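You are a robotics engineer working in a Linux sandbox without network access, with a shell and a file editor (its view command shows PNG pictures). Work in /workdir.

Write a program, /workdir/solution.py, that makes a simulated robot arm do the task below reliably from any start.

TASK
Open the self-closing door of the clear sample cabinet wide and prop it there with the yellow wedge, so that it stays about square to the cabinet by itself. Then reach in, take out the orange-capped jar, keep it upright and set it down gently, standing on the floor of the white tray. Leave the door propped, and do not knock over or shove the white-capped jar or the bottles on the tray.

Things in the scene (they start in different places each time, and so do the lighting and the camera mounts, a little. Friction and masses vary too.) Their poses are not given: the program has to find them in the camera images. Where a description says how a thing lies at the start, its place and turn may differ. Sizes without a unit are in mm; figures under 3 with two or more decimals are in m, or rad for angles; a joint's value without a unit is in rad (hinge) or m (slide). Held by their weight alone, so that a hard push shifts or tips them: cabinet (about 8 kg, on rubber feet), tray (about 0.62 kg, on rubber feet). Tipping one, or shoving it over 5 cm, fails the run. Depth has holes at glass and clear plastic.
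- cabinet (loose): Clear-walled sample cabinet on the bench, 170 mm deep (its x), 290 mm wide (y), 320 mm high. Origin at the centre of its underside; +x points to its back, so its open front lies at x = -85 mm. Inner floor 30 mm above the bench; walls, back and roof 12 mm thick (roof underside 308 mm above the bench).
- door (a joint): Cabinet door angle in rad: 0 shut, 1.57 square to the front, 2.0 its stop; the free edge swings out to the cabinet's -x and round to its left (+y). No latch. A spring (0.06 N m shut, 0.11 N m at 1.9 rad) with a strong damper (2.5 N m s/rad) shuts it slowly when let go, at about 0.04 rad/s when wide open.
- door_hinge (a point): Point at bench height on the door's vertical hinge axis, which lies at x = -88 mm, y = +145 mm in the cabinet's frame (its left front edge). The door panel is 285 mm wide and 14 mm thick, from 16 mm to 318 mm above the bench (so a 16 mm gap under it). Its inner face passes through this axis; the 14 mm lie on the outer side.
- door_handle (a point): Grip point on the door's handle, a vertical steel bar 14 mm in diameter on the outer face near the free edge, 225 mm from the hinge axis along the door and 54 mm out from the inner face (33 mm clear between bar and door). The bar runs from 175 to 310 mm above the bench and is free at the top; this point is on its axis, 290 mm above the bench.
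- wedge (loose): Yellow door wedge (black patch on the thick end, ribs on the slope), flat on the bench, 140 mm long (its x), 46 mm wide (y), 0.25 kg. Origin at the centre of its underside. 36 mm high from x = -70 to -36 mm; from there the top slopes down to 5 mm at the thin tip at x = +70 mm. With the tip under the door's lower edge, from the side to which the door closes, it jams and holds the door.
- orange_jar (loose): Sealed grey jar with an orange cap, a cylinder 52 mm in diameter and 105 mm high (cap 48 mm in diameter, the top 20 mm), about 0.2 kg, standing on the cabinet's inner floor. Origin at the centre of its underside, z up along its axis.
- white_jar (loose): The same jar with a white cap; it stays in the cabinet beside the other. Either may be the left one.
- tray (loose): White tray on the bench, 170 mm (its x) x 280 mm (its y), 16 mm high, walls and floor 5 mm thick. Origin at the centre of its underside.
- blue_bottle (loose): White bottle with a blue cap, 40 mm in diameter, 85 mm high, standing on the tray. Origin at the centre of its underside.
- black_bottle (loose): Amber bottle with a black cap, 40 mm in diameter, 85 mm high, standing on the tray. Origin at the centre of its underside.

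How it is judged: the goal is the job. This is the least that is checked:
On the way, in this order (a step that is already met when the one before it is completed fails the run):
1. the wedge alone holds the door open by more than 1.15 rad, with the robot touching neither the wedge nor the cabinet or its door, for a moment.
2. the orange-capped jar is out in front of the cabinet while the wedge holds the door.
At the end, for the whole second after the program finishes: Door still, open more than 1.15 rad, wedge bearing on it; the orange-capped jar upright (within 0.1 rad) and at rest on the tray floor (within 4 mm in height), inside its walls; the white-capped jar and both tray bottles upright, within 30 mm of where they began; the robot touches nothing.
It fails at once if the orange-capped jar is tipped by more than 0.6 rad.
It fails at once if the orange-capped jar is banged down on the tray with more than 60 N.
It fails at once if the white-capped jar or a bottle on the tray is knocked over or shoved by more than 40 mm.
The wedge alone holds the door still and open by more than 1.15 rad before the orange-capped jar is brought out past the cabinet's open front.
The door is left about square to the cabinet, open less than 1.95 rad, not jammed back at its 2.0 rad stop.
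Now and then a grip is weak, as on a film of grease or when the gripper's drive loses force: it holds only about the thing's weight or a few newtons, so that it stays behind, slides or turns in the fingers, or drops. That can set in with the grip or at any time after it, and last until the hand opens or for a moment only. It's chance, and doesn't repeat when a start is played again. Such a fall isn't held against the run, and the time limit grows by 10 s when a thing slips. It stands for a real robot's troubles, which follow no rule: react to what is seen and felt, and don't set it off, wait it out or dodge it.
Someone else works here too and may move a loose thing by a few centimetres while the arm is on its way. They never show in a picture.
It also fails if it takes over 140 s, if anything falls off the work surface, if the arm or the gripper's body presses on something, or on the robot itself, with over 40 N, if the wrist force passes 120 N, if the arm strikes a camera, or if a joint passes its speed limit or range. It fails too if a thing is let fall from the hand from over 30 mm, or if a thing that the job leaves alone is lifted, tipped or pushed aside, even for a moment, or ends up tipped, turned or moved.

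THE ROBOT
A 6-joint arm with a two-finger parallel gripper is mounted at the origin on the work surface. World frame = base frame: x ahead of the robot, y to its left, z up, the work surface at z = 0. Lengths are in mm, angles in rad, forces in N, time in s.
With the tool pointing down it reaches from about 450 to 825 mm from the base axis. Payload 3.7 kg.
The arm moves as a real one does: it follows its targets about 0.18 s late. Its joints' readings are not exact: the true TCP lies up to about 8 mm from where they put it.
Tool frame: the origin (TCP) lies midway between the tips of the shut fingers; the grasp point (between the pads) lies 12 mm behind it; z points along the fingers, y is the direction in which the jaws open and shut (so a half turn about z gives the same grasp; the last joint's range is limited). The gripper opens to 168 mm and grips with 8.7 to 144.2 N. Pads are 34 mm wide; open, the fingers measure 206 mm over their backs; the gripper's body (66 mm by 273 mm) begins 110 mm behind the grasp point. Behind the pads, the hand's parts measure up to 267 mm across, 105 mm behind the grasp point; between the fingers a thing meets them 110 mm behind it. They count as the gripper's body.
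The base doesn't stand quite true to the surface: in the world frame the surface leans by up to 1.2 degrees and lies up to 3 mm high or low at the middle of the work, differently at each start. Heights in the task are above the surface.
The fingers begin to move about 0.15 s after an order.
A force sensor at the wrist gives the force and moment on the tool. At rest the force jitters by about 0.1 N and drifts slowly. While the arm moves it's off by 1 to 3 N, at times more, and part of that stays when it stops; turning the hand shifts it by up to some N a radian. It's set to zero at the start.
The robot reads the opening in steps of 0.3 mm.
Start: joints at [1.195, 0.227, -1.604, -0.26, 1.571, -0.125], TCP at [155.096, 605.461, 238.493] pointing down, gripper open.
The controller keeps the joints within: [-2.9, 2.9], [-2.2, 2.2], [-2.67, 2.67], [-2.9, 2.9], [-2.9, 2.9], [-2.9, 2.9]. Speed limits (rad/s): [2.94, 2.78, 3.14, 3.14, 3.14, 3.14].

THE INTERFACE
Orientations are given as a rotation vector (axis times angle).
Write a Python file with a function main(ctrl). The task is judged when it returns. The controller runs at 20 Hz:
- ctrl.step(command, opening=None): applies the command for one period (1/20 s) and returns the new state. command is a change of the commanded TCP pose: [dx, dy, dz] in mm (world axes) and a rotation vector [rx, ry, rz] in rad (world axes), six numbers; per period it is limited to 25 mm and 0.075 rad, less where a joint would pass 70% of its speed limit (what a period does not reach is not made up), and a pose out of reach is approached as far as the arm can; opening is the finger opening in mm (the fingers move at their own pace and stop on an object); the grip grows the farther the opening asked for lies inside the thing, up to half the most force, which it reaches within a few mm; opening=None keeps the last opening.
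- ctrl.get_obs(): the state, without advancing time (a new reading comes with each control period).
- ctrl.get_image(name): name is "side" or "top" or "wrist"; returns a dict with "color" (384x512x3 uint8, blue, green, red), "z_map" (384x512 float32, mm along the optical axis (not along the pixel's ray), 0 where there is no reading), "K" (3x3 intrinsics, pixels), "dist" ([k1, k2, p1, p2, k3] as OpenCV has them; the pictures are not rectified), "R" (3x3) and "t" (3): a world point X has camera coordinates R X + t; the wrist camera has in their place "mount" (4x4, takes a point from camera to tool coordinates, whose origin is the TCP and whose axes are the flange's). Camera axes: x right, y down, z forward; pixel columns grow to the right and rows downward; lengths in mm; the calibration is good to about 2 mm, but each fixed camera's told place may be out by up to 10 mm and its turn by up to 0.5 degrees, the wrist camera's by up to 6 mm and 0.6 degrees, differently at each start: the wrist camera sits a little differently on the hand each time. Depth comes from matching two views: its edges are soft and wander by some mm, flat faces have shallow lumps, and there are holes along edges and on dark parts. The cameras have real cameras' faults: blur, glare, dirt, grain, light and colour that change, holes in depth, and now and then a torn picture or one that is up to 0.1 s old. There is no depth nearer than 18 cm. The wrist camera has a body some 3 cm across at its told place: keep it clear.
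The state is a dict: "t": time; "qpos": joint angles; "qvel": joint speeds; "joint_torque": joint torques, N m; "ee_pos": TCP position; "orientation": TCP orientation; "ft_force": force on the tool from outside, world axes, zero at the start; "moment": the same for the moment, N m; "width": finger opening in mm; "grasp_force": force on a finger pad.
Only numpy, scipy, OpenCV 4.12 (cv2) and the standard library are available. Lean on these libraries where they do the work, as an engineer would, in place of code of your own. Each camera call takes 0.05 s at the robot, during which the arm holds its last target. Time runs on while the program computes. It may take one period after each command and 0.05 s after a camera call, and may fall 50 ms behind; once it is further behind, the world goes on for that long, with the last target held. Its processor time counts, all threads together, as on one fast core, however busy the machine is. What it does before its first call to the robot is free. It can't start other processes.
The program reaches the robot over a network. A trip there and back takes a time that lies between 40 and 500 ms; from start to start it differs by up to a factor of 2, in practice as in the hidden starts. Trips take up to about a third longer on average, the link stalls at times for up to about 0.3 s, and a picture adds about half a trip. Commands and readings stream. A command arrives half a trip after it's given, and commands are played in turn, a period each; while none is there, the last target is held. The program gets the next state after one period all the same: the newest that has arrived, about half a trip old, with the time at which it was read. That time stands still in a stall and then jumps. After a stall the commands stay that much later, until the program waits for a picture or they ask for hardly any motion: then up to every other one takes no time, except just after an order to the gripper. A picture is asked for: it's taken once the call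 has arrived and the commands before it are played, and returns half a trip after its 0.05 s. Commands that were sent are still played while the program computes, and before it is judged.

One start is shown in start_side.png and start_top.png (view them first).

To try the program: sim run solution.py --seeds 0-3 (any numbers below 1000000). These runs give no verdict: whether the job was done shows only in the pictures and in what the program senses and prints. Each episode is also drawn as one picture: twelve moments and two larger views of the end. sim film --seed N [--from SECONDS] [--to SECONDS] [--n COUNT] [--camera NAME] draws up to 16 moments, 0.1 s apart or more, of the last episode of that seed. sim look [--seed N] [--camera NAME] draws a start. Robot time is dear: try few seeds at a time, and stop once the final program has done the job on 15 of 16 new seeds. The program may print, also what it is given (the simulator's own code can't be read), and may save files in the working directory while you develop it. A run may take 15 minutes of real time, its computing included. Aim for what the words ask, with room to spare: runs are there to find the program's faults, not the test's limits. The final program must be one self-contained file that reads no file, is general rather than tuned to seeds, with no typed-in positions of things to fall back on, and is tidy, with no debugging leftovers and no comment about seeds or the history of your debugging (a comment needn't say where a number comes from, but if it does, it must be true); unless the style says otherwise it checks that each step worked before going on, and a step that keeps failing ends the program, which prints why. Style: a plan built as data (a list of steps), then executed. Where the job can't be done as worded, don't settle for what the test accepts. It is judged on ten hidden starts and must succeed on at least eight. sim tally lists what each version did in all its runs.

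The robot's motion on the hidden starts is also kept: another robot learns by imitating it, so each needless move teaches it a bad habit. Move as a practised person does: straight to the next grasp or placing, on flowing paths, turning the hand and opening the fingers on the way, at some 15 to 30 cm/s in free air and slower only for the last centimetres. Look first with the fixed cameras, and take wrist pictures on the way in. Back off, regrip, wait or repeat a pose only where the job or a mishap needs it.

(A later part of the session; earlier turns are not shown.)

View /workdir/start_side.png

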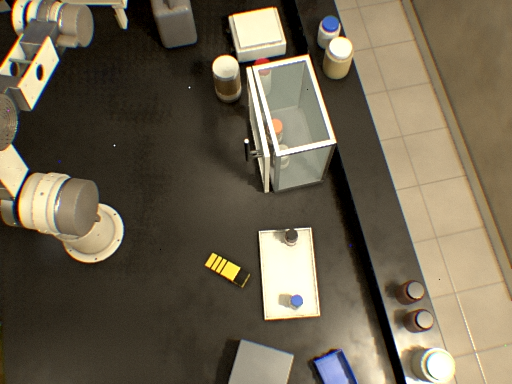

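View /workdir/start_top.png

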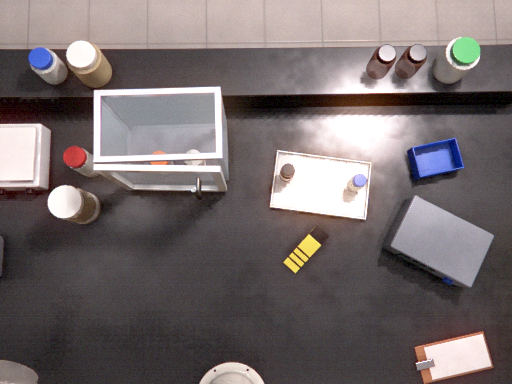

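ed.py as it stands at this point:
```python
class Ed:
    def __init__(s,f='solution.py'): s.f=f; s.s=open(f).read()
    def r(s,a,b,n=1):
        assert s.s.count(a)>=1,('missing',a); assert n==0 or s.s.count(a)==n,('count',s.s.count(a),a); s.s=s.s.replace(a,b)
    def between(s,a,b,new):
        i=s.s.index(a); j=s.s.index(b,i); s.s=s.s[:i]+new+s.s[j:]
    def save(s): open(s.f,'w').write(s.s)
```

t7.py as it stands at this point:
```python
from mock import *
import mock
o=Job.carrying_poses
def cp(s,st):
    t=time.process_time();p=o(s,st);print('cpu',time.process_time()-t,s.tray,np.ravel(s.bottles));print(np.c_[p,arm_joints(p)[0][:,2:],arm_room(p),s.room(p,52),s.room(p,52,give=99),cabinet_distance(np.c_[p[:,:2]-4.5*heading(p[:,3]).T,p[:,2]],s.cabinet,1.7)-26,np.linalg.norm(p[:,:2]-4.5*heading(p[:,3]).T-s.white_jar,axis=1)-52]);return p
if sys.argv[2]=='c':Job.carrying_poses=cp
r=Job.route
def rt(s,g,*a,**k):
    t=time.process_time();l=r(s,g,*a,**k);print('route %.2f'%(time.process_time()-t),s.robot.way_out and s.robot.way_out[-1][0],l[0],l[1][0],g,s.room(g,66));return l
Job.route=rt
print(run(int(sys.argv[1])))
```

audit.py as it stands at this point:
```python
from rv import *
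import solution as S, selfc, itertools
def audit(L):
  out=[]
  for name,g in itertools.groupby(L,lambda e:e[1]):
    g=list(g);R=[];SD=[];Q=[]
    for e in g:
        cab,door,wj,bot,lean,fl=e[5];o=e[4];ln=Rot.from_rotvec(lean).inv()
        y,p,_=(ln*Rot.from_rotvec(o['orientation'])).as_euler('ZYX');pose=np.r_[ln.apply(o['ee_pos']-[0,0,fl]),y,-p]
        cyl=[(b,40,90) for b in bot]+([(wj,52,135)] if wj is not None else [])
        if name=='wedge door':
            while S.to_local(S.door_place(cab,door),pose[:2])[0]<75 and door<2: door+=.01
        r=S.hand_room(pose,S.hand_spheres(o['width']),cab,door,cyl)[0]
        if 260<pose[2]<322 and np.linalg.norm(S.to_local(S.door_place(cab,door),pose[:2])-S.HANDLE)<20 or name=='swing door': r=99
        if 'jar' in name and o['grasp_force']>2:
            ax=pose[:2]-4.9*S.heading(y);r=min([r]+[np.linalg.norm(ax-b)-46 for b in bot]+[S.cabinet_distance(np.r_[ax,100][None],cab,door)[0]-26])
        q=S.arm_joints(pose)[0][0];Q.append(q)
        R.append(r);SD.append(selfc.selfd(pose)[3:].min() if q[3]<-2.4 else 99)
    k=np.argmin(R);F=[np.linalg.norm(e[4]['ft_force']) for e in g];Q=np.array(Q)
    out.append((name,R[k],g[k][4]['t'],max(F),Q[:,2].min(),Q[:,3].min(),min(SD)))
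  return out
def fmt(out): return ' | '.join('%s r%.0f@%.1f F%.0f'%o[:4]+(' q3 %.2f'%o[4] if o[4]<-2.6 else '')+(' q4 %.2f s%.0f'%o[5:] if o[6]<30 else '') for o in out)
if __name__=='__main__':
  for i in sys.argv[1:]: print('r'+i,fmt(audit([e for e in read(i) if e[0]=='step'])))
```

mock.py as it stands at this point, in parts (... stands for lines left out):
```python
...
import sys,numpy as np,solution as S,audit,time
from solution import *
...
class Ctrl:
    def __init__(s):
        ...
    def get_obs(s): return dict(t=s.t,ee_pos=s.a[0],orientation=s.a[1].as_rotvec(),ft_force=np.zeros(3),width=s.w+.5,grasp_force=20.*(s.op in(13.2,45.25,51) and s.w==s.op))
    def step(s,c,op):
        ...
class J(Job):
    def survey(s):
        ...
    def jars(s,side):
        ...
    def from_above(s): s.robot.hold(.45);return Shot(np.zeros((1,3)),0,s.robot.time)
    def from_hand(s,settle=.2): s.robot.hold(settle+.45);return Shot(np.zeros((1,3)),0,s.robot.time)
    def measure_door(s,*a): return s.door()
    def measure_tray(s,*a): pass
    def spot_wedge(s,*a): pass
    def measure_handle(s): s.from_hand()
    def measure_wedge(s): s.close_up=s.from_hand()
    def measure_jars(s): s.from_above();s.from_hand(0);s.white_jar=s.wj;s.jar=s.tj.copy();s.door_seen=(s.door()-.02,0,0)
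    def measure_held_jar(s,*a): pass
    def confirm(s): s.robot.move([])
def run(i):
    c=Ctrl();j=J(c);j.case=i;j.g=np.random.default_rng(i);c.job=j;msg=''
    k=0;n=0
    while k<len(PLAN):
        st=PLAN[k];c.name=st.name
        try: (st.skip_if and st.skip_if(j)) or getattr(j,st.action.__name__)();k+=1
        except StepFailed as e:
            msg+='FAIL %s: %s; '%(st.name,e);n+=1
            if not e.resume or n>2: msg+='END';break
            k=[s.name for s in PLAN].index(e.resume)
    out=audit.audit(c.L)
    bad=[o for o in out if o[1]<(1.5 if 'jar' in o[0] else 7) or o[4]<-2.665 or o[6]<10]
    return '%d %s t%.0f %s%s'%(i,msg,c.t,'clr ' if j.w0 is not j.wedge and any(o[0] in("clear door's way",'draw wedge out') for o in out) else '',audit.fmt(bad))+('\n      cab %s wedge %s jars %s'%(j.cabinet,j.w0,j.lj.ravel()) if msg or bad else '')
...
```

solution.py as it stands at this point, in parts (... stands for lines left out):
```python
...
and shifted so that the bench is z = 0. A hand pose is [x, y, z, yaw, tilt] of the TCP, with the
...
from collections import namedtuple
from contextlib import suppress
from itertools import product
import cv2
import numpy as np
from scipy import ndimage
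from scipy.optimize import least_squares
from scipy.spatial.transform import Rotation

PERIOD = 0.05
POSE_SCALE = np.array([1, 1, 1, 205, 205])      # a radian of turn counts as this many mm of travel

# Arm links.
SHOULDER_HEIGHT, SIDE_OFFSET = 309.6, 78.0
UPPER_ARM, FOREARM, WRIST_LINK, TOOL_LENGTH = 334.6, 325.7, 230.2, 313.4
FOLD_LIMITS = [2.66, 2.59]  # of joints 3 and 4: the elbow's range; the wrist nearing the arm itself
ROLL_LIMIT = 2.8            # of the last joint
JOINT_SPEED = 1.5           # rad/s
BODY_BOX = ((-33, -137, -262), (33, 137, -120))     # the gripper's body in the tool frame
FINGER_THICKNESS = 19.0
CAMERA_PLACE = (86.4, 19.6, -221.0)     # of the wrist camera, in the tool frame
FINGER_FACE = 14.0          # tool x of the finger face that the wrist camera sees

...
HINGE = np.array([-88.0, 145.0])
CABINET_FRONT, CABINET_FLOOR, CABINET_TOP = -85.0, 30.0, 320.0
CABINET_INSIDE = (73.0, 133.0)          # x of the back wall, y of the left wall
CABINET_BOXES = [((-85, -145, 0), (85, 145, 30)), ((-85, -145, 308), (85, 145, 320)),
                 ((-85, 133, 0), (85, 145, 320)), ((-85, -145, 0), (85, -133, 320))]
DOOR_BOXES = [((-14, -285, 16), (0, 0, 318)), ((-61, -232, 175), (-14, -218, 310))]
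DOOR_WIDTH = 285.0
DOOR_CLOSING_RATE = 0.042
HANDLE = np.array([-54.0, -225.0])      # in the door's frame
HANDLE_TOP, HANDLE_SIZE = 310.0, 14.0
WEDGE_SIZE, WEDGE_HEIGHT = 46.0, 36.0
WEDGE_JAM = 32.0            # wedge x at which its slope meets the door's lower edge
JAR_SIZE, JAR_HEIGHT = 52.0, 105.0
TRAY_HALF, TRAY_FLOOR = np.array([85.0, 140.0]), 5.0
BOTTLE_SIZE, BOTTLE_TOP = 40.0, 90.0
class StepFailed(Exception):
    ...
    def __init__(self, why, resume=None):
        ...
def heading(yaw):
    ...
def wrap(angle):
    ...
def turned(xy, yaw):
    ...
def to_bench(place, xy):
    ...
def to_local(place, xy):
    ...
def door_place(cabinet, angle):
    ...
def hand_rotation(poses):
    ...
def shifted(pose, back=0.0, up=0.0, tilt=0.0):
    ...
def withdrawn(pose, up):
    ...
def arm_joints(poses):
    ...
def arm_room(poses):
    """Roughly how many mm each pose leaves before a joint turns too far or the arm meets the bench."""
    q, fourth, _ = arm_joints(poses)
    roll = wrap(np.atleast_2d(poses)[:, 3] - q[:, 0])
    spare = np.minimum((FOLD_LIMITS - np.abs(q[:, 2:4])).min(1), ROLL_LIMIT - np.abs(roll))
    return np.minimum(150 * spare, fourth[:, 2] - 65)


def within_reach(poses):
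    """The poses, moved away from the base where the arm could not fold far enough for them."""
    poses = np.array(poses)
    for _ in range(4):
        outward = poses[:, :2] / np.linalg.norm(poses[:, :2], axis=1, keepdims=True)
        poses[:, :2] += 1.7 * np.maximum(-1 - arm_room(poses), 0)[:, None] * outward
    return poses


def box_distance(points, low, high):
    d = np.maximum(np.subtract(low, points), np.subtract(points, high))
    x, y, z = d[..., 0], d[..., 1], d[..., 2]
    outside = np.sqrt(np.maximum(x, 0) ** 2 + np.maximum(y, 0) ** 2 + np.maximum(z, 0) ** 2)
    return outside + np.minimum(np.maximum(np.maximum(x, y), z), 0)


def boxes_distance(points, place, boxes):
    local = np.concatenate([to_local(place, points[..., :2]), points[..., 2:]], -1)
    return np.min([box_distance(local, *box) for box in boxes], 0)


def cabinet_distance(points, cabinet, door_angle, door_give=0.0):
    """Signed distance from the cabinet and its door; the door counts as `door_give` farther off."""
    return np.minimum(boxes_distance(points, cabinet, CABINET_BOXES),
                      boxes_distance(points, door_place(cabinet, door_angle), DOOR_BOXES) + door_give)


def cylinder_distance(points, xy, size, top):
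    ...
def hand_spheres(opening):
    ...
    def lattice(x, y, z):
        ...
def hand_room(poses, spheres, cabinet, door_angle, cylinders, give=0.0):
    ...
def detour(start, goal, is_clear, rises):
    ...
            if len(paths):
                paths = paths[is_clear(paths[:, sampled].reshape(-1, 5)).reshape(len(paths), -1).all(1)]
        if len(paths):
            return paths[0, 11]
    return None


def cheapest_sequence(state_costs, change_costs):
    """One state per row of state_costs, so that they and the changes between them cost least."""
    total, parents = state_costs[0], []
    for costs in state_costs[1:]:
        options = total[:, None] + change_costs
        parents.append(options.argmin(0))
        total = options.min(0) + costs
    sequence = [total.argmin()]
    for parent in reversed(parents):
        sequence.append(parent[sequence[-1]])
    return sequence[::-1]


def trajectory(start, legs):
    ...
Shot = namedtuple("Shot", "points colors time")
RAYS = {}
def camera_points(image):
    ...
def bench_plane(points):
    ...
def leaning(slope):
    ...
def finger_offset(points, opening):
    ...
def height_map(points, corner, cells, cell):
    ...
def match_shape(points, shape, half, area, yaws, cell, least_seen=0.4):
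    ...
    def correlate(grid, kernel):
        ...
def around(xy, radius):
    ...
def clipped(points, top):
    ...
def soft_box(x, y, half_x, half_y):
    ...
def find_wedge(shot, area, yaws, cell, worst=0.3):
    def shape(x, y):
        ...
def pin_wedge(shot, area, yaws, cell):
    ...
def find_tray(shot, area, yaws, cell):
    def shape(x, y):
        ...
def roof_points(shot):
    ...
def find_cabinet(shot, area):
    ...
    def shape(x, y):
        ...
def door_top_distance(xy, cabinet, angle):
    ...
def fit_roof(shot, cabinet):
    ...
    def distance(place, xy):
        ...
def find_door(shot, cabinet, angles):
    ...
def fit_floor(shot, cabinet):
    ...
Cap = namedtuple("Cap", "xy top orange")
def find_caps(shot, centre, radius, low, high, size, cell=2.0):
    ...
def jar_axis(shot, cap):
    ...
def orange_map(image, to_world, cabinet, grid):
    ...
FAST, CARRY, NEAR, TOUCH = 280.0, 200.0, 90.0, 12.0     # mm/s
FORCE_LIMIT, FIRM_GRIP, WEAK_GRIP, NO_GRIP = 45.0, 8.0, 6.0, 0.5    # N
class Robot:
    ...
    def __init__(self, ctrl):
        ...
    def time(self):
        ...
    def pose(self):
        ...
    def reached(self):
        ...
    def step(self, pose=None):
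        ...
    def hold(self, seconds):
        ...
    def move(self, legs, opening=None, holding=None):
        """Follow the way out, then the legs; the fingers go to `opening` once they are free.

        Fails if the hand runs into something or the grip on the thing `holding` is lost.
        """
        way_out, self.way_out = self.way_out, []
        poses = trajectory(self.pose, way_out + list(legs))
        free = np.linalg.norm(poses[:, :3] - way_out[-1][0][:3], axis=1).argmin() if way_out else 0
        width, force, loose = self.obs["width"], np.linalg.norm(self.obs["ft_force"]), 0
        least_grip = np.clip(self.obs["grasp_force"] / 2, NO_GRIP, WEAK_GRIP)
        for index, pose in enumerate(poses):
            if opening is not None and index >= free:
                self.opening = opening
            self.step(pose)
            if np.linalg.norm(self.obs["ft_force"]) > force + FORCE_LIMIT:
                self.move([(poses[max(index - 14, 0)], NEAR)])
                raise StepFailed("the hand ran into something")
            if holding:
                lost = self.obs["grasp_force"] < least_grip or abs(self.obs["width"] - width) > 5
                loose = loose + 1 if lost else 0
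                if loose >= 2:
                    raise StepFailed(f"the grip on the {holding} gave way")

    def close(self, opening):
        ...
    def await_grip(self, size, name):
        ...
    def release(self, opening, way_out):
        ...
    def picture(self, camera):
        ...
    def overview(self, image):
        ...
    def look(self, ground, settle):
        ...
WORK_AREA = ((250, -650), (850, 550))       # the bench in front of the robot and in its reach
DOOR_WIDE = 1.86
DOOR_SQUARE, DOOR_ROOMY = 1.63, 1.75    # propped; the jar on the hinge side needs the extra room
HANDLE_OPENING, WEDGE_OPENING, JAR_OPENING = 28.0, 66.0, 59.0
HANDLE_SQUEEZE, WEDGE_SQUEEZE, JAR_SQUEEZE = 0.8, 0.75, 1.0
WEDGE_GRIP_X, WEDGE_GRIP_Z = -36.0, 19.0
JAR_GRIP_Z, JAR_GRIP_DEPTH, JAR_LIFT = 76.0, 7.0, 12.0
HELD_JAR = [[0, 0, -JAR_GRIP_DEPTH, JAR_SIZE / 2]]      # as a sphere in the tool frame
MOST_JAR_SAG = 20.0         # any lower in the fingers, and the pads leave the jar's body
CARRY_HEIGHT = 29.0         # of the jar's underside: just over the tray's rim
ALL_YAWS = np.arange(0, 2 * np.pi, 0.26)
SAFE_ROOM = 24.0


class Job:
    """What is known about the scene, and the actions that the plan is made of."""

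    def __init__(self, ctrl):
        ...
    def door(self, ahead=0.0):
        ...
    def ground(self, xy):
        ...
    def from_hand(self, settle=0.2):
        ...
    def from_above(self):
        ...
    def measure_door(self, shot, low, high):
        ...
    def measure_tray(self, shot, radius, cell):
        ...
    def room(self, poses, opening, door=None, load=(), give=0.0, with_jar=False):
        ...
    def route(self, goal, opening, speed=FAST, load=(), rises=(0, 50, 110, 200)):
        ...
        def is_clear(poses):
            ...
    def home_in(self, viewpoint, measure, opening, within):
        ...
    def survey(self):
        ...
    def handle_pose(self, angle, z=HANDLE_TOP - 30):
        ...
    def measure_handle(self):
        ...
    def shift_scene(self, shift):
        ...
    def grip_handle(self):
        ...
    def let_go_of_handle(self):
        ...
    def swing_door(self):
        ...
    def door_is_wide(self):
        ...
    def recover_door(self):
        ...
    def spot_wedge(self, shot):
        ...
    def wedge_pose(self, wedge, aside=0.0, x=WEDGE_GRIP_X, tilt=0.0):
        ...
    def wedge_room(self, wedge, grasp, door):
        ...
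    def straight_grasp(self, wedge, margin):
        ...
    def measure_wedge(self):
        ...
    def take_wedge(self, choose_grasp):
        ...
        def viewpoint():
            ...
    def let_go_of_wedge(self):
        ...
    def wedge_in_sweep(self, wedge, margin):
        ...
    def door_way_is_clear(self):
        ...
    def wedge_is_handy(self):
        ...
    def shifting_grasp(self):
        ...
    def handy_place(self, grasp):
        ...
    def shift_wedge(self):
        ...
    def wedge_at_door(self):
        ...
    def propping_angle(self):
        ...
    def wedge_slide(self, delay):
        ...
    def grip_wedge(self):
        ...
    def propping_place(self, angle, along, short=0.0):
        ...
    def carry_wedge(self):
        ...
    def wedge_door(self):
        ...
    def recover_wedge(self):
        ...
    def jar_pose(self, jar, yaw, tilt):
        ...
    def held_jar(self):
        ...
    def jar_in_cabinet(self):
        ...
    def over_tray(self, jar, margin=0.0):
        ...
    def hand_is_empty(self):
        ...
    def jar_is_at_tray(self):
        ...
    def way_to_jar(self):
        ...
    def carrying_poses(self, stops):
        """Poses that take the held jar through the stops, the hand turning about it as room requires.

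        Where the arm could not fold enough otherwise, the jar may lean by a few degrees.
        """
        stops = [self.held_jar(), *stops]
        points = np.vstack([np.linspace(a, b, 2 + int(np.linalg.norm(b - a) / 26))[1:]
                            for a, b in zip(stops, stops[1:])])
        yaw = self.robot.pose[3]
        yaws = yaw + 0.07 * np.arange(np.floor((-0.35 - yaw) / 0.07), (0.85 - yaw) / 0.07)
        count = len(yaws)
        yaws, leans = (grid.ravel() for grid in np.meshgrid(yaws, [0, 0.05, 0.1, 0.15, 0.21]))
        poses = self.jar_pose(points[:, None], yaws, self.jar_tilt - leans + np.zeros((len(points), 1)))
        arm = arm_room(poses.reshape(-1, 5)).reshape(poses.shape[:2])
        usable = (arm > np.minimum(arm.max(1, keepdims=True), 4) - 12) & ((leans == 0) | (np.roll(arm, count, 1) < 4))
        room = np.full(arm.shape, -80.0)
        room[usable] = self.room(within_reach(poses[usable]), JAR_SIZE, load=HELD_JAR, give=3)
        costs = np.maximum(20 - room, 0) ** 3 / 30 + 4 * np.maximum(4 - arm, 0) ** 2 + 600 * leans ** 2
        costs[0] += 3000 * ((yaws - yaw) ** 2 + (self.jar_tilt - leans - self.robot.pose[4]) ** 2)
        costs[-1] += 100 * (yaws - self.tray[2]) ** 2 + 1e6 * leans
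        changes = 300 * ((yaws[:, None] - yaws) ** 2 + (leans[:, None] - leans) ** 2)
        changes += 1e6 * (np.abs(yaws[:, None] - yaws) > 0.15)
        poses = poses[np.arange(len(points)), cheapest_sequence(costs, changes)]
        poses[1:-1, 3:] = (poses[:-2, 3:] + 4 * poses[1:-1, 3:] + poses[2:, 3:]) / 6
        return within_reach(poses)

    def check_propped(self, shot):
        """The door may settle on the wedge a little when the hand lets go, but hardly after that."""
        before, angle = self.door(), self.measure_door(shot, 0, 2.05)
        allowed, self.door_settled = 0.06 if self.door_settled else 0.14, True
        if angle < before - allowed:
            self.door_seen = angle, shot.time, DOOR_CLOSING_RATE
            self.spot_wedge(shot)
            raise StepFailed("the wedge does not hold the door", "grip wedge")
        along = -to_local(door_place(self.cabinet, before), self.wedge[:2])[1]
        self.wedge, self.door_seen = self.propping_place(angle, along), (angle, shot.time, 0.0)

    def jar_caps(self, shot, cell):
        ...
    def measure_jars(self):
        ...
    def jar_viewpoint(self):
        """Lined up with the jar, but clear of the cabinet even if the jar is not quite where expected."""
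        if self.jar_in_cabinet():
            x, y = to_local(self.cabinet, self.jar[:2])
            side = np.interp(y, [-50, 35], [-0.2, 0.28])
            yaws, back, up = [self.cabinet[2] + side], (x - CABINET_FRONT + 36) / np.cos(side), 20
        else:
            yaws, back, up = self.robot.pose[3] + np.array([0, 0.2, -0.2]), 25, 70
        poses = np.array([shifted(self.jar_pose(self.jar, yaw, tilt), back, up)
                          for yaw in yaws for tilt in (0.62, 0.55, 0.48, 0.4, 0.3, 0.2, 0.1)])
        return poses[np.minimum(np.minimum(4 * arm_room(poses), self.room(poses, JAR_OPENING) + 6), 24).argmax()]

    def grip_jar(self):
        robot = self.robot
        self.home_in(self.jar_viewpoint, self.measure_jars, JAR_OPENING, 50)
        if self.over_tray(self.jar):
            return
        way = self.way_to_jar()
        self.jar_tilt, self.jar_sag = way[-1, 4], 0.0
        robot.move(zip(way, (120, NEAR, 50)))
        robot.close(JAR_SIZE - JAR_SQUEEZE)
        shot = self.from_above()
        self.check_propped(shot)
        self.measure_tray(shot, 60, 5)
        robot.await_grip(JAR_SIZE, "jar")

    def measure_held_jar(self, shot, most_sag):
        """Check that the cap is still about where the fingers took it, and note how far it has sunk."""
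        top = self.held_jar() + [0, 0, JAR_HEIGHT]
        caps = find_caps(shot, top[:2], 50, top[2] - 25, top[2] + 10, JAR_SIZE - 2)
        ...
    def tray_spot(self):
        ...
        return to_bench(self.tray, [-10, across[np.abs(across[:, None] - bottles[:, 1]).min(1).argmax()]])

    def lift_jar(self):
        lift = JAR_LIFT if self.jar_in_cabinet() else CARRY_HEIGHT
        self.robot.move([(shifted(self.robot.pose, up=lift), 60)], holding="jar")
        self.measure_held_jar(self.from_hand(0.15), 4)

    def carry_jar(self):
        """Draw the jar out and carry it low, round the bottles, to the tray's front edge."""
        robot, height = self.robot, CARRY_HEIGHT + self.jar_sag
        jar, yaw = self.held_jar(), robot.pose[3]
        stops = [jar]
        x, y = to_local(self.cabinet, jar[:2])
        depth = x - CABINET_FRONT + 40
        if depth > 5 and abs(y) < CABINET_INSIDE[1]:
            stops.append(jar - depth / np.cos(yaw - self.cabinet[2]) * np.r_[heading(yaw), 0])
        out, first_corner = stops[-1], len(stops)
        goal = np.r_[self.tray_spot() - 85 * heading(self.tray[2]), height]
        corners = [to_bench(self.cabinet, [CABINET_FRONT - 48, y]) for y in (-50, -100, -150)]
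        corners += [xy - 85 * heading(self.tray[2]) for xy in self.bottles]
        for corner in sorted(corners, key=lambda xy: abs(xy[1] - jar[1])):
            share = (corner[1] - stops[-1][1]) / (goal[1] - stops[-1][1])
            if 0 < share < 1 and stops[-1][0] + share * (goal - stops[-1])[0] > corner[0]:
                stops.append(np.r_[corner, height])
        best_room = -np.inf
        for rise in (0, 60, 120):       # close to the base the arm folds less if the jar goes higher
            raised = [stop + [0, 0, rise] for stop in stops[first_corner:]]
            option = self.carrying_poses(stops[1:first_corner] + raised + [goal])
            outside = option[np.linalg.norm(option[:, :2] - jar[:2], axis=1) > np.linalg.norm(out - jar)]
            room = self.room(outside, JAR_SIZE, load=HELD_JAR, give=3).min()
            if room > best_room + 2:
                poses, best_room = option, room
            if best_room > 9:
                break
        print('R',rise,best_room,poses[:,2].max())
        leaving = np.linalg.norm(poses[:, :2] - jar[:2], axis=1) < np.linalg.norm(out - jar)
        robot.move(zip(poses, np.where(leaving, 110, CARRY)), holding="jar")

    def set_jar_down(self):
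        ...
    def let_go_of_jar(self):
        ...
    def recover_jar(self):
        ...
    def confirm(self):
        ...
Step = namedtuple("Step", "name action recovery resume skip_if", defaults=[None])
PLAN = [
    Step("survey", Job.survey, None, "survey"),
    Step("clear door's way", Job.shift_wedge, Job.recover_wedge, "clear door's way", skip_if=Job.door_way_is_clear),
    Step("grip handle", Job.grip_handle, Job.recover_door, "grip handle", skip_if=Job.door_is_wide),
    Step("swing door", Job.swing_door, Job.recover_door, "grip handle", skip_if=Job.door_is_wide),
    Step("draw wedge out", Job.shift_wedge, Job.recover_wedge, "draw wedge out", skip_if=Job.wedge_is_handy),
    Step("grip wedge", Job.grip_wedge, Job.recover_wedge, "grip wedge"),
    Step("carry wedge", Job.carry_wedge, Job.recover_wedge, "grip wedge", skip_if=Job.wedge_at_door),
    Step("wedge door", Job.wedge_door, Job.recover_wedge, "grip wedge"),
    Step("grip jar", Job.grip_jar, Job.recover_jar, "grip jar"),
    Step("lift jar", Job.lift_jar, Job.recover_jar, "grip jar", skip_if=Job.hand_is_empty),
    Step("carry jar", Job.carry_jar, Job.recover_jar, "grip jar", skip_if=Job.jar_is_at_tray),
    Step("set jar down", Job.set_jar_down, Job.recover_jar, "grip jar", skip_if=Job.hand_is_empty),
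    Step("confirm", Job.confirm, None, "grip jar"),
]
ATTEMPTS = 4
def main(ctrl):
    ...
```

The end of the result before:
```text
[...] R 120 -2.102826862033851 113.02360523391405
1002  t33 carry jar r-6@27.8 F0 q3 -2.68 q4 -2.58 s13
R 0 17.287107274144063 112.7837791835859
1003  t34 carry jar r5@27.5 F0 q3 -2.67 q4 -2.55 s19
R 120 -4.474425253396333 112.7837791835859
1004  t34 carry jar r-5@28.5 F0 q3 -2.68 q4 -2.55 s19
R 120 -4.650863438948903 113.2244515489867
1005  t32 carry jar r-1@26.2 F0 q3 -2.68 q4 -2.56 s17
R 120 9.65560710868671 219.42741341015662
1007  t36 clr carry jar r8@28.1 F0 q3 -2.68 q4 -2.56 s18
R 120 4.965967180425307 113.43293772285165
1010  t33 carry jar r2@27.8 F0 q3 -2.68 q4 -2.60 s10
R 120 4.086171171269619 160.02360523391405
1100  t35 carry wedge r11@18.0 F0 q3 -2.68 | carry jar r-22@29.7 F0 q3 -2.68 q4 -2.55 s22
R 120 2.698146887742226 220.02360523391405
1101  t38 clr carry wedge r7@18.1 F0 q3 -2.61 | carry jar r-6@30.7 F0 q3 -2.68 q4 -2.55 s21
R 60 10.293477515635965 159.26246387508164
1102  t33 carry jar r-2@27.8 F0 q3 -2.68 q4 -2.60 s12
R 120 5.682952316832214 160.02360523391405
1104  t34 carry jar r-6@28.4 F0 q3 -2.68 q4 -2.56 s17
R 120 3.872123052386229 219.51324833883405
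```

```bash
cd /workdir && python3 - <<'E'
from ed import Ed
e=Ed('solution.py')
e.between("        best_room = -np.inf\n","        leaving = ",'''        poses = self.carrying_poses(stops[1:] + [goal])
        if arm_room(poses).min() < -2:
            poses = self.eased(poses)
''')
e.r("        out, first_corner = stops[-1], len(stops)\n","        out = stops[-1]\n")
e.r("self.room(within_reach(poses[usable]), JAR_SIZE, load=HELD_JAR, give=3)","self.room(poses[usable], JAR_SIZE, give=3)")
e.r("        return within_reach(poses)\n",'''        return poses

    def eased(self, poses):
        """The carrying poses bent, between their ends, for a way that the arm cannot fold far enough for."""
        def path(inner):
            return np.vstack([poses[:1], inner.reshape(-1, 5) / POSE_SCALE, poses[-1:]])

        def faults(inner):
            way = path(inner)
            samples = np.stack([way[1:-1], (way[1:-1] + way[2:]) / 2], 1).reshape(-1, 5)
            room = self.room(samples, JAR_SIZE, load=HELD_JAR, give=3)
            return np.c_[np.maximum(12 - room, 0).reshape(-1, 2), 2 * np.maximum(1 - arm_room(samples), 0).reshape(-1, 2),
                         0.12 * np.diff(way * POSE_SCALE, 2, axis=0), 0.02 * (way - poses)[1:-1] * POSE_SCALE].ravel()

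        inner = poses[1:-1] * POSE_SCALE
        low, high = inner - [80, 80, 1, 200, 0], inner + [80, 80, 170, 200, 0]
        low[:, 4], high[:, 4] = (self.jar_tilt + np.array([-0.25, 0.01])) * POSE_SCALE[4]
        neighbours = np.abs(np.subtract.outer(*[np.arange(len(inner))] * 2)) <= 1
        return path(least_squares(faults, inner.ravel(), bounds=(low.ravel(), high.ravel()), max_nfev=NF,
                                  jac_sparsity=np.kron(neighbours, np.ones((14, 5)))).x)
''')
e.between("def within_reach(","def box_distance(","")
e.r("ALL_YAWS =","NF=25\nALL_YAWS =")
e.save()
E
cat > t11.py <<'E'
from mock import *
o=Job.eased
def cp(s,P):
    t=time.process_time();p=o(s,P);f=lambda p:s.room(p,52,load=HELD_JAR,give=3)
    print('cpu %.2f'%(time.process_time()-t),'arm %.0f>%.0f room %.0f>%.0f'%(arm_room(P).min(),arm_room(p).min(),f(P).min(),f(p).min()),'z %.0f'%p[:,2].max(),end=' ')
    if len(sys.argv)==2: print(np.c_[p,arm_room(p),f(p)])
    return p
Job.eased=cp
for i in sys.argv[1:]: print(run(int(i)).split('\n')[0])
E
OMP_NUM_THREADS=1 python3 t11.py 1000 1001 1002 1003 1004 1005 1007 1010 1100 1101 1102 1104 1110 1 18 20
```

```text
cpu 4.99 arm -45>-2 room 7>-3 z 125 1000  t36 carry wedge r11@18.0 F0 q3 -2.68 | grip jar r1@26.3 F0 q3 -2.64 q4 -2.62 s8 | lift jar r1@27.4 F0 q4 -2.62 s8 | carry jar r-6@30.3 F0 q3 -2.70 q4 -2.59 s14
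cpu 3.20 arm -27>-8 room 7>-11 z 113 1001  t37 clr carry wedge r7@18.1 F0 q3 -2.61 | grip jar r1@26.6 F0 q3 -2.62 q4 -2.53 s26 | lift jar r1@29.0 F0 q4 -2.53 s26 | carry jar r-16@31.1 F0 q3 -2.72 q4 -2.64 s2
cpu 2.48 arm -8>1 room -4>8 z 115 1002  t33 
cpu 2.59 arm -4>1 room 9>9 z 113 1003  t34 
cpu 2.28 arm -10>1 room 1>9 z 113 1004  t34 carry jar r5@27.0 F0 q3 -2.67 q4 -2.57 s17
cpu 3.02 arm -6>1 room 7>11 z 113 1005  t31 
cpu 2.80 arm -9>-0 room 10>7 z 114 1007  t35 clr carry jar r2@29.9 F0 q3 -2.68 q4 -2.62 s6
cpu 2.25 arm -6>-1 room 5>8 z 113 1010  t33 carry jar r1@27.8 F0 q3 -2.67 q4 -2.62 s7
cpu 2.61 arm -156>-5 room 6>-1 z 122 1100  t35 carry wedge r11@18.0 F0 q3 -2.68 | carry jar r-7@28.9 F0 q3 -2.76 q4 -2.74 s-4
cpu 3.38 arm -27>1 room 12>3 z 113 1101  t37 clr carry wedge r7@18.1 F0 q3 -2.61 | carry jar r-21@31.0 F0 q3 -2.66 q4 -2.59 s17
cpu 2.30 arm -13>1 room 12>12 z 117 1102  t33 
cpu 2.17 arm -10>1 room -4>-4 z 120 1104  t34 carry jar r-3@27.3 F0 q3 -2.67 q4 -2.57 s15
cpu 2.16 arm -3>0 room 3>8 z 114 1110  t33 carry jar r2@27.4 F0 q3 -2.67 q4 -2.61 s9
1  t33 carry jar r6@27.7 F0 q4 -2.60 s10
18  t31 
20  t32 carry jar r4@25.4 F0 q3 -2.61 q4 -2.61 s8
```

```bash
cd /workdir && python3 - <<'E'
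from ed import Ed
e=Ed('solution.py')
e.between("    def eased(self, poses):","    def check_propped(","")
e.r("NF=25\n","")
e.r("HELD_JAR = [[0, 0, -JAR_GRIP_DEPTH, JAR_SIZE / 2]]      # as a sphere in the tool frame\n","")
e.between("    def carry_jar(self):","        leaving = ",'''    def carry_jar(self):
        """Draw the jar out and carry it low, round the bottles, to the tray's front edge.

        If the arm cannot fold far enough to pass the cabinet down there, the jar takes a high way.
        """
        robot, height = self.robot, CARRY_HEIGHT + self.jar_sag
        jar, yaw = self.held_jar(), robot.pose[3]
        x, y = to_local(self.cabinet, jar[:2])
        depth = max(x - CABINET_FRONT + 40, 0) if abs(y) < CABINET_INSIDE[1] else 0
        out = jar - depth / np.cos(yaw - self.cabinet[2]) * np.r_[heading(yaw), 0]
        goal = np.r_[self.tray_spot() - 85 * heading(self.tray[2]), height]
        corners = [to_bench(self.cabinet, [CABINET_FRONT - 48, y]) for y in (-90, -150)]
        bottle_corners = [xy - 85 * heading(self.tray[2]) for xy in self.bottles]
        poses = self.carrying_poses([out, *bends_before(out, goal, corners + bottle_corners, height), goal])
        if arm_room(poses).min() < -3:
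            high = [out, np.r_[out[:2], HIGH_CARRY], *bends_before(out, goal, corners, HIGH_CARRY),
                    np.r_[goal[:2], BOTTLE_TOP + 50], goal]
            poses = max(poses, self.carrying_poses(high), key=lambda way: arm_room(way).min())
''')
e.r('''def cheapest_sequence(''','''def bends_before(start, goal, corners, z):
    """Those of the corners, at height z, that a way from start to goal must bend at to pass on the robot's side."""
    stops = [start]
    for corner in sorted(corners, key=lambda xy: abs(xy[1] - start[1])):
        share = (corner[1] - stops[-1][1]) / (goal[1] - stops[-1][1])
        if 0 < share < 1 and stops[-1][0] + share * (goal - stops[-1])[0] > corner[0]:
            stops.append(np.r_[corner, z])
    return stops[1:]


def cheapest_sequence(''')
e.r("ALL_YAWS =","HIGH_CARRY = 220.0\nALL_YAWS =")
e.save()
E
OMP_NUM_THREADS=1 python3 mock.py 1000 1020 1100 1120| grep -v " cab"| cut -c1-200; python3 t7.py 1001 c | tail -45
```

```text
1000  t37 carry wedge r11@18.0 F0 q3 -2.68 | grip jar r1@26.3 F0 q3 -2.64 q4 -2.62 s8 | lift jar r1@27.4 F0 q4 -2.62 s8 | carry jar r-18@32.4 F0 q3 -2.70 q4 -2.59 s14
1001  t39 clr carry wedge r7@18.1 F0 q3 -2.61 | grip jar r1@26.6 F0 q3 -2.62 q4 -2.53 s26 | lift jar r1@29.0 F0 q4 -2.53 s26 | carry jar r1@29.0 F0 q3 -2.66 q4 -2.56 s23
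1002  t35 carry jar r4@26.6 F0 q3 -2.68 q4 -2.52 s28
1003  t34 carry jar r5@27.5 F0 q3 -2.68 q4 -2.59 s15
1005  t34 carry jar r-3@27.0 F0 q3 -2.71 q4 -2.56 s17
1007  t37 clr carry jar r8@28.1 F0 q3 -2.67 q4 -2.55 s23
1008  t32 carry jar r5@25.5 F0 q3 -2.69 q4 -2.57 s15
1012  t31 carry jar r5@23.9 F0 q3 -2.67 q4 -2.56 s17
1014  t35 clr 
1015  t31 carry jar r6@24.3 F0 q3 -2.68 q4 -2.60 s10
1016  t36 clr 
1017  t34 carry jar r3@26.0 F0 q3 -2.67 q4 -2.60 s10
1018  t37 clr grip wedge r36@16.4 F0 q3 -2.68 | wedge door r3@20.8 F0 q3 -2.62
1019  t35 clr carry jar r7@28.1 F0 q3 -2.67 q4 -2.60 s10
1100  t36 carry wedge r11@18.0 F0 q3 -2.68 | carry jar r-18@31.8 F0 q3 -2.70
1101  t39 clr carry wedge r7@18.1 F0 q3 -2.61 | carry jar r9@28.9 F0 q3 -2.67
1102  t35 carry jar r3@27.5 F0 q3 -2.68 q4 -2.56 s24
1103  t33 carry jar r8@27.8 F0 q3 -2.67 q4 -2.60 s10
1105  t33 carry jar r7@25.6 F0 q3 -2.68 q4 -2.55 s22
1106  t32 carry jar r10@26.6 F0 q3 -2.67 q4 -2.55 s18
1107  t35 clr 
1110  t33 carry jar r4@27.6 F0 q3 -2.69 q4 -2.61 s8
1114  t35 clr carry jar r8@30.0 F0 q3 -2.67 q4 -2.59 s12
1116  t35 clr 
1118  t34 clr grip wedge r36@16.4 F0 q3 -2.68 | wedge door r4@20.8 F0 q3 -2.62
1119  t35 clr 
 [ 538.32  178.53  112.78    0.09    0.73   -2.47   -2.55    1.47    5.69    4.09   17.66   56.78   26.19]
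 [ 513.01  173.9   112.56    0.03    0.69   -2.54   -2.52    1.42   10.18   15.84   45.07   58.     36.19]
 [ 487.94  169.28  112.56   -0.04    0.69   -2.6    -2.58    1.35    1.32   20.72   79.44   65.78   51.58]
 [ 488.18  168.95  138.21   -0.1     0.73   -2.62   -2.54    1.27    6.     17.35   87.13   89.31   51.32]
 [ 488.44  168.92  163.88   -0.12    0.75   -2.64   -2.44    1.24    2.31   15.83   87.16  108.92   51.16]
 [ 487.6   168.72  188.63   -0.17    0.65   -2.65   -1.96    1.25    0.91   12.06   71.96  100.01   51.81]
 [ 487.6   168.72  214.06   -0.18    0.64   -2.64   -1.73    1.25    3.57   12.34   64.57   76.25   51.83]
 [ 487.87  168.67  239.7    -0.18    0.68   -2.64   -1.7     1.23    3.44   14.62   50.58   53.2    51.58]
 [ 488.14  168.62  265.36   -0.17    0.72   -2.64   -1.68    1.21    3.3    22.84   35.09   32.36   51.32]
 [ 488.18  168.95  290.78   -0.12    0.72   -2.62   -1.56    1.25    5.6    21.98   21.98   17.39   51.38]
 [ 483.81  145.76  290.56   -0.09    0.67   -2.64   -1.43    1.35    3.27   25.09   25.09   19.57   43.11]
 [ 479.11  123.14  290.11    0.03    0.59   -2.62   -1.21    1.52    5.71   22.48   22.48   22.16   40.75]
 [ 474.96  100.45  290.11    0.17    0.57   -2.64   -1.1     1.67    3.6    19.06   19.06   24.01   43.69]
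 [ 470.73   77.74  290.11    0.3     0.57   -2.64   -0.98    1.81    3.09   16.45   16.45   25.87   52.06]
 [ 468.84   58.07  290.11    0.39    0.58   -2.63   -0.88    1.92    4.54   11.18   11.18   25.81   61.15]
 [ 467.11   38.8   290.34    0.52    0.64   -2.63   -0.76    2.07    4.43   13.96   13.96   22.39   72.47]
 [ 465.42   19.69  290.78    0.64    0.72   -2.61   -0.6     2.24    7.05   21.89   21.89   22.19   85.52]
 [ 466.23   -3.89  285.69    0.66    0.77   -2.6    -0.53    2.32    8.56   38.96   38.96   27.12  101.43]
 [ 466.84  -27.63  280.36    0.65    0.78   -2.59   -0.51    2.33   11.01   52.1    52.1    40.88  119.35]
 [ 467.65  -51.65  275.02    0.6     0.78   -2.59   -0.55    2.33    9.75   62.35   62.35   59.2   138.61]
 [ 468.26  -75.38  269.69    0.58    0.78   -2.58   -0.56    2.34   11.77   74.3    74.3    79.64  158.71]
 [ 469.05  -99.42  264.36    0.52    0.78   -2.6    -0.64    2.34    9.25   89.17   89.17  101.31  179.57]
 [ 469.82 -123.46  259.02    0.46    0.78   -2.61   -0.72    2.33    7.06  107.32  107.32  123.64  200.97]
 [ 470.43 -147.2   253.69    0.44    0.78   -2.59   -0.75    2.33    9.78  128.04  128.04  146.22  222.63]
 [ 471.18 -171.25  248.36    0.38    0.78   -2.6    -0.86    2.33    8.41  149.2   149.2   169.21  244.74]
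 [ 471.9  -195.31  243.02    0.31    0.78   -2.62   -0.99    2.32    6.33  144.42  171.08  192.33  267.05]
 [ 472.61 -219.38  237.69    0.24    0.78   -2.62   -1.14    2.3     5.32  139.89  177.08  215.59  289.56]
 [ 473.29 -243.46  232.36    0.17    0.78   -2.62   -1.28    2.29    5.54  136.64  182.71  238.93  312.23]
 [ 473.94 -267.54  227.02    0.1     0.78   -2.61   -1.42    2.27    7.09  133.02  190.75  262.35  335.04]
 [ 474.57 -291.62  221.69    0.04    0.78   -2.59   -1.52    2.25   10.69  127.38  202.62  285.87  358.01]
 [ 475.18 -315.36  216.36    0.03    0.78   -2.54   -1.52    2.26   17.85  122.77  221.57  309.3   380.94]
 [ 475.79 -339.1   211.02    0.03    0.78   -2.49   -1.49    2.27   26.14  121.76  220.76  332.82  404.  ]
 [ 475.79 -339.1   188.82    0.03    0.78   -2.49   -1.6     2.27   24.81  102.35  201.35  332.82  404.  ]
 [ 475.79 -339.1   166.62    0.03    0.78   -2.5    -1.71    2.27   24.6    84.33  183.33  332.82  404.  ]
 [ 475.79 -339.1   144.42    0.03    0.78   -2.49   -1.81    2.27   25.51   68.8   167.8   332.82  404.  ]
 [ 475.79 -339.1   122.22    0.03    0.78   -2.48   -1.9     2.27   27.52   54.8   153.8   332.82  404.  ]
 [ 475.79 -339.1   100.02    0.03    0.78   -2.46   -1.99    2.27   30.57   41.51  140.51  332.82  404.  ]]
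cpu 0.014376867000000182 [ 566.   -339.     -0.05] [ 551.93 -431.44  523.82 -253.04]
[[ 490.77 -339.85  100.02    0.03    0.78   -2.41   -1.99    2.25   36.8    34.52  133.52  332.16  401.86]
 [ 505.75 -340.6   100.02    0.03    0.78   -2.37   -1.99    2.24   43.12   28.83  127.83  331.56  400.22]
 [ 524.06 -341.51   97.36    0.03    0.78   -2.32   -1.99    2.23   51.42   24.15  123.15  330.83  398.87]
 [ 542.37 -342.43   94.69    0.03    0.78   -2.26   -1.99    2.21   59.87   25.02  124.02  330.1   398.28]
 [ 560.68 -343.35   92.02    0.03    0.78   -2.2    -1.98    2.2    68.46   22.8   121.8   329.37  398.42]]
1001  t39 clr carry wedge r7@18.1 F0 q3 -2.61 | grip jar r1@26.6 F0 q3 -2.62 q4 -2.53 s26 | lift jar r1@29.0 F0 q4 -2.53 s26 | carry jar r1@29.0 F0 q3 -2.66 q4 -2.56 s23
      cab [607.68 154.27  -0.09] wedge [ 467.   -104.      3.15] jars [-26.69  30.13 -37.31 -50.99]
```

```bash
cd /workdir && python3 t7.py 1000 c | tail -48; python3 t7.py 1005 c | grep -A9 cpu | head -30
```

```text
 [ 390.96 -257.08  100.02    0.48    0.78   -2.58   -0.88    2.34   11.33   47.56  146.56  285.5   361.92]
 [ 403.27 -279.32  100.02    0.41    0.78   -2.57   -1.05    2.35   13.09   44.28  143.28  302.87  378.  ]
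 [ 415.56 -301.57  100.02    0.34    0.78   -2.55   -1.21    2.35   16.28   47.93  146.93  321.19  394.92]]
cpu 0.2942343649999999 [ 505.   -290.      0.15] [ 446.31 -202.79  498.97 -383.96]
[[ 529.37  208.23  112.78    0.27    0.73   -2.48   -2.58    1.61    1.83    6.78    6.78   56.78   34.05]
 [ 504.97  201.15  112.56    0.19    0.68   -2.56   -2.54    1.52    7.73   11.03   11.54   56.56   36.93]
 [ 480.55  193.82  112.34    0.06    0.65   -2.62   -2.49    1.41    6.06   10.39   45.66   57.95   46.48]
 [ 456.6   186.52  112.56   -0.07    0.68   -2.66   -2.59    1.27   -0.38   13.5    80.11   65.78   60.61]
 [ 456.83  186.17  138.21   -0.15    0.69   -2.68   -2.41    1.19   -3.51    8.91   70.12   89.31   60.39]
 [ 455.9   186.05  162.96   -0.21    0.6    -2.69   -1.87    1.22   -3.94    4.43   51.5   108.12   61.2 ]
 [ 455.9   186.05  188.39   -0.21    0.57   -2.66   -1.62    1.24   -0.66    4.82   48.38  100.35   61.2 ]
 [ 455.94  186.31  213.82   -0.15    0.57   -2.66   -1.5     1.28    0.2     9.31   57.96   76.6    61.2 ]
 [ 455.98  186.57  239.25   -0.07    0.57   -2.65   -1.39    1.34    1.6    19.25   49.15   53.91   61.15]
 [ 455.98  187.1   264.68    0.06    0.57   -2.64   -1.29    1.43    3.24   33.51   33.51   33.45   61.12]
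 [ 455.91  187.62  290.11    0.2     0.57   -2.61   -1.16    1.54    7.48   14.94   14.94   18.46   61.05]
 [ 453.06  164.42  290.11    0.34    0.57   -2.64   -1.08    1.7     2.56   12.43   12.43   20.27   52.11]
 [ 450.14  141.19  290.11    0.47    0.57   -2.64   -0.94    1.84    2.38   10.95   10.95   22.11   48.25]
 [ 447.29  117.71  290.11    0.54    0.57   -2.63   -0.8     1.92    4.43   10.91   10.91   23.95   50.  ]
 [ 444.58   94.    290.11    0.55    0.57   -2.62   -0.7     1.97    5.82   11.97   11.97   25.79   57.08]
 [ 442.68   69.3   285.11    0.57    0.59   -2.63   -0.63    2.03    4.51    8.82    8.82   26.79   68.31]
 [ 440.95   45.43  280.56    0.67    0.67   -2.64   -0.5     2.18    3.44   19.26   19.26   24.46   82.59]
 [ 439.25   20.89  275.78    0.69    0.73   -2.63   -0.4     2.28    3.8    34.68   34.68   28.8    99.82]
 [ 437.55   -3.65  271.02    0.69    0.77   -2.62   -0.32    2.33    5.68   56.95   56.95   42.18  118.87]
 [ 435.64  -28.35  266.02    0.68    0.78   -2.6    -0.28    2.35    9.26   69.14   69.14   60.87  139.42]
 [ 433.95  -53.32  261.02    0.63    0.78   -2.6    -0.29    2.35    8.6    83.95   83.95   82.08  160.93]
 [ 432.05  -78.03  256.02    0.61    0.78   -2.59   -0.29    2.35   11.17   99.88   99.88  104.48  183.01]
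 [ 430.34 -103.02  251.02    0.55    0.78   -2.6    -0.34    2.35    8.82  117.5   117.5   127.69  205.65]
 [ 428.6  -128.02  246.02    0.49    0.78   -2.62   -0.4     2.35    6.5   137.26  137.26  151.34  228.67]
 [ 426.7  -152.72  241.02    0.47    0.78   -2.6    -0.43    2.35    9.29  139.07  159.2   175.16  251.86]
 [ 424.95 -177.73  236.02    0.42    0.78   -2.6    -0.5     2.35    8.97  134.08  181.45  199.33  275.43]
 [ 423.04 -202.44  231.02    0.4     0.78   -2.58   -0.54    2.35   12.27  130.22  204.59  223.47  299.02]
 [ 421.27 -227.46  226.02    0.34    0.78   -2.59   -0.64    2.35   10.87  126.62  225.62  247.85  322.88]
 [ 419.47 -252.49  221.02    0.28    0.78   -2.59   -0.76    2.35   10.01  123.27  222.27  272.31  346.87]
 [ 417.56 -277.19  216.02    0.27    0.78   -2.55   -0.78    2.35   16.16  121.76  220.76  296.72  370.84]
 [ 415.66 -301.89  211.02    0.27    0.78   -2.5    -0.78    2.35   24.41  124.55  223.55  321.21  394.95]
 [ 415.66 -301.89  188.82    0.27    0.78   -2.53   -0.89    2.35   19.15  105.66  204.66  321.21  394.95]
 [ 415.66 -301.89  166.62    0.27    0.78   -2.56   -1.01    2.35   14.86   88.32  187.32  321.21  394.95]
 [ 415.66 -301.89  144.42    0.27    0.78   -2.58   -1.14    2.35   11.66   73.46  172.46  321.21  394.95]
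 [ 415.66 -301.89  122.22    0.27    0.78   -2.6    -1.27    2.35    9.66   59.34  158.34  321.21  394.95]
 [ 415.66 -301.89  100.02    0.27    0.78   -2.6    -1.4     2.35    8.94   46.5   145.5   321.21  394.95]]
cpu 0.02911074499999966 [ 505.   -290.      0.15] [ 446.31 -202.79  498.97 -383.96]
[[ 430.49 -299.65  100.02    0.27    0.78   -2.58   -1.46    2.35   11.95   39.49  138.49  316.05  388.57]
 [ 445.33 -297.41  100.02    0.27    0.78   -2.56   -1.52    2.34   15.46   34.02  133.02  311.47  382.63]
 [ 463.45 -294.67   97.36    0.27    0.78   -2.52   -1.6     2.34   20.51   29.82  128.82  306.72  375.96]
 [ 481.58 -291.93   94.69    0.27    0.78   -2.49   -1.66    2.33   26.22   28.46  127.46  302.91  369.98]
 [ 499.71 -289.19   92.02    0.27    0.78   -2.44   -1.71    2.32   32.49   26.48  125.48  299.63  364.73]]
1000  t37 carry wedge r11@18.0 F0 q3 -2.68 | grip jar r1@26.3 F0 q3 -2.64 q4 -2.62 s8 | lift jar r1@27.4 F0 q4 -2.62 s8 | carry jar r-18@32.4 F0 q3 -2.70 q4 -2.59 s14
      cab [577.   178.    -0.03] wedge [ 357.   -255.      2.24] jars [-28.97  34.83 -30.23 -55.58]
cpu 0.15926594500000002 [ 558.  -278.    -0.1] [ 523.23 -351.49  546.72 -179.87]
[[ 570.51  122.96  112.97    0.39    0.77   -2.45   -2.54    1.91    6.92    7.68   13.84   56.97   34.56]
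 [ 550.06  112.85  112.74    0.41    0.74   -2.53   -2.53    1.93    9.28   11.71   11.71   56.74   36.67]
 [ 529.78  103.55  112.97    0.53    0.77   -2.6    -2.57    2.08    2.32   14.55   14.55   58.99   44.26]
 [ 509.38   94.25  113.22    0.66    0.78   -2.69   -2.45    2.21   -4.54   17.4    17.4    66.12   56.04]
 [ 504.4    69.91  111.08    0.74    0.65   -2.7    -1.88    2.14   -6.05    6.73    6.73   67.8    51.92]
 [ 500.27   46.26  109.9     0.8     0.61   -2.68   -1.61    2.14   -2.61   13.22   13.22   70.39   52.94]
 [ 496.34   22.4   108.72    0.81    0.61   -2.67   -1.5     2.15   -1.6    31.54   31.54   66.92   59.29]
 [ 492.42   -1.46  107.54    0.81    0.61   -2.66   -1.4     2.16   -0.22   34.47   34.47   56.28   70.21]
 [ 488.49  -25.32  106.35    0.81    0.62   -2.65   -1.32    2.18    1.62   31.39   31.39   51.94   84.59]
--
cpu 0.31667365599999986 [ 558.  -278.    -0.1] [ 523.23 -351.49  546.72 -179.87]
[[ 570.51  122.96  112.97    0.39    0.77   -2.45   -2.54    1.91    6.92    7.68   13.84   56.97   34.56]
 [ 550.06  112.85  112.74    0.41    0.74   -2.53   -2.53    1.93    9.28   11.71   11.71   56.74   36.67]
 [ 529.78  103.55  112.97    0.53    0.77   -2.6    -2.57    2.08    2.32   14.55   14.55   58.99   44.26]
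 [ 509.38   94.25  113.22    0.67    0.78   -2.69   -2.43    2.21   -4.77   15.67   15.67   66.11   56.  ]
 [ 508.13   93.97  137.69    0.79    0.65   -2.68   -1.7     2.14   -3.05   -0.6    -0.6    89.04   56.5 ]
 [ 508.13   93.97  163.12    0.79    0.61   -2.65   -1.46    2.1     1.44   -1.32   -1.32  106.21   56.5 ]
 [ 508.51   93.56  188.55    0.69    0.61   -2.66   -1.44    2.06   -0.2     2.18    2.18  100.09   56.37]
 [ 508.51   93.56  213.98    0.68    0.62   -2.64   -1.31    2.06    2.54    8.33    8.33   76.33   56.42]
 [ 508.58   94.    239.66    0.71    0.66   -2.63   -1.2     2.11    4.9    25.76   25.76   53.3    56.46]
--
cpu 0.033804975999999876 [ 558.  -278.    -0.1] [ 523.23 -351.49  546.72 -179.87]
[[ 484.43 -259.15  100.22    0.18    0.82   -2.57   -2.07    2.33   13.31   38.51  137.51  194.87  274.07]
 [ 499.41 -261.    100.22    0.11    0.82   -2.52   -2.22    2.29   20.44   31.34  130.34  191.14  270.23]
 [ 517.68 -263.19   97.56    0.04    0.82   -2.46   -2.34    2.23   30.62   24.09  123.09  187.92  266.43]
 [ 535.92 -265.37   94.89   -0.02    0.82   -2.39   -2.39    2.17   29.54   21.33  115.21  186.3   263.71]
 [ 554.16 -267.21   92.22   -0.03    0.82   -2.33   -2.37    2.14   32.29   20.52  101.24  186.11  261.89]]
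1005  t34 carry jar r-3@27.0 F0 q3 -2.71 q4 -2.56 s17
      cab [630.35  98.73   0.12] wedge [ 404.   -153.      1.88] jars [-39.94  37.44 -34.82 -52.53]
```

```bash
cd /workdir && python3 - <<'E'
from ed import Ed
e=Ed('solution.py')
e.r('''def box_distance(''','''def within_reach(poses):
    """The poses, moved away from the base where the elbow could not fold far enough for them."""
    poses = np.array(poses)
    for _ in range(3):
        q = arm_joints(poses)[0]
        excess = np.maximum(np.abs(q[:, 2]) - ELBOW_RANGE, 0)
        poses[:, :2] += (UPPER_ARM * excess * heading(q[:, 0])).T
    return poses


def box_distance(''')
e.r("ROLL_LIMIT = 2.8 ","ELBOW_RANGE = 2.667\nROLL_LIMIT = 2.8 ")
e.r("of joints 3 and 4: the elbow's range; the wrist nearing the arm itself","of joints 3 and 4: the elbow nearing its stop, the wrist nearing the arm")
e.r("poses = trajectory(self.pose, way_out + list(legs))","poses = within_reach(trajectory(self.pose, way_out + list(legs)))")
e.between("        if arm_room(poses).min() < -3:","        leaving = ",'''        if arm_room(poses).min() < 0 and self.carrying_room(poses) < 5:
            high = self.carrying_poses([out, np.r_[out[:2], HIGH_CARRY], *bends_before(out, goal, corners, HIGH_CARRY),
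                                        np.r_[goal[:2], BOTTLE_TOP + 50], goal])
            if self.carrying_room(high) > self.carrying_room(poses) + 2:
                poses = high
''')
e.r('''    def check_propped(''','''    def carrying_room(self, poses):
        """The least room for hand and jar on the way that the arm will really take."""
        jar = [[0, 0, -JAR_GRIP_DEPTH, JAR_SIZE / 2]]
        return self.room(within_reach(np.linspace(poses[1:-1], poses[2:], 3).reshape(-1, 5)), JAR_SIZE,
                         load=jar, give=3).min()

    def check_propped(''')
e.save()
e=Ed('audit.py');e.r("[np.linalg.norm(ax-b)-46 for b in bot]","[np.linalg.norm(ax-b)-46 for b in bot if pose[2]<170]");e.r("np.r_[ax,100][None]","np.r_[ax,pose[2]][None]");e.save()
e=Ed('mock.py');e.r("o[4]<-2.665","o[4]<-2.675");e.r("o[6]<10","o[6]<6");e.save()
E
OMP_NUM_THREADS=1 python3 mock.py 1000 1081 1100 1181| grep -v " cab"| cut -c1-200
```

```text
1000  t37 grip jar r1@26.3 F0 q3 -2.64 q4 -2.62 s8 | lift jar r1@27.4 F0 q4 -2.62 s8 | carry jar r1@27.5 F0 q3 -2.67 q4 -2.59 s14
1001  t39 clr carry wedge r7@18.1 F0 q3 -2.61 | grip jar r1@26.6 F0 q3 -2.62 q4 -2.53 s26 | lift jar r1@29.0 F0 q4 -2.53 s26 | carry jar r1@29.0 F0 q3 -2.66 q4 -2.56 s23
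1007  t37 clr 
1014  t35 clr 
1016  t36 clr 
1018  t37 clr wedge door r3@20.8 F0 q3 -2.62
1019  t35 clr 
1022  t35 clr 
1027  t39 clr 
1029  t35 clr 
1031  t38 clr 
1032  t33 confirm r4@32.3 F0 q4 -2.56 s17
1034  t32 grip jar r-1@22.0 F0 | lift jar r0@24.6 F0 | carry jar r0@24.6 F0 q3 -2.67 q4 -2.59 s11
1035  t36 clr 
1036  t32 confirm r5@31.2 F0
1038  t32 confirm r6@31.3 F0
1046  t34 clr 
1053  t37 clr 
1058  t36 clr 
1072  t37 clr 
1077  t32 grip jar r1@23.1 F0
1100  t36 carry jar r-4@28.1 F0 q3 -2.67
1101  t39 clr carry wedge r7@18.1 F0 q3 -2.61
1107  t35 clr 
1114  t35 clr 
1116  t35 clr 
1118  t34 clr wedge door r4@20.8 F0 q3 -2.62
1119  t35 clr 
1122  t35 clr 
1127  t36 clr 
1129  t35 clr 
1131  t35 clr 
1132  t32 confirm r7@31.2 F0
1135  t35 clr 
1136  t31 confirm r5@30.7 F0
1138  t32 confirm r7@31.5 F0
1146  t34 clr 
1153  t36 clr 
1158  t36 clr 
1172  t36 clr
```

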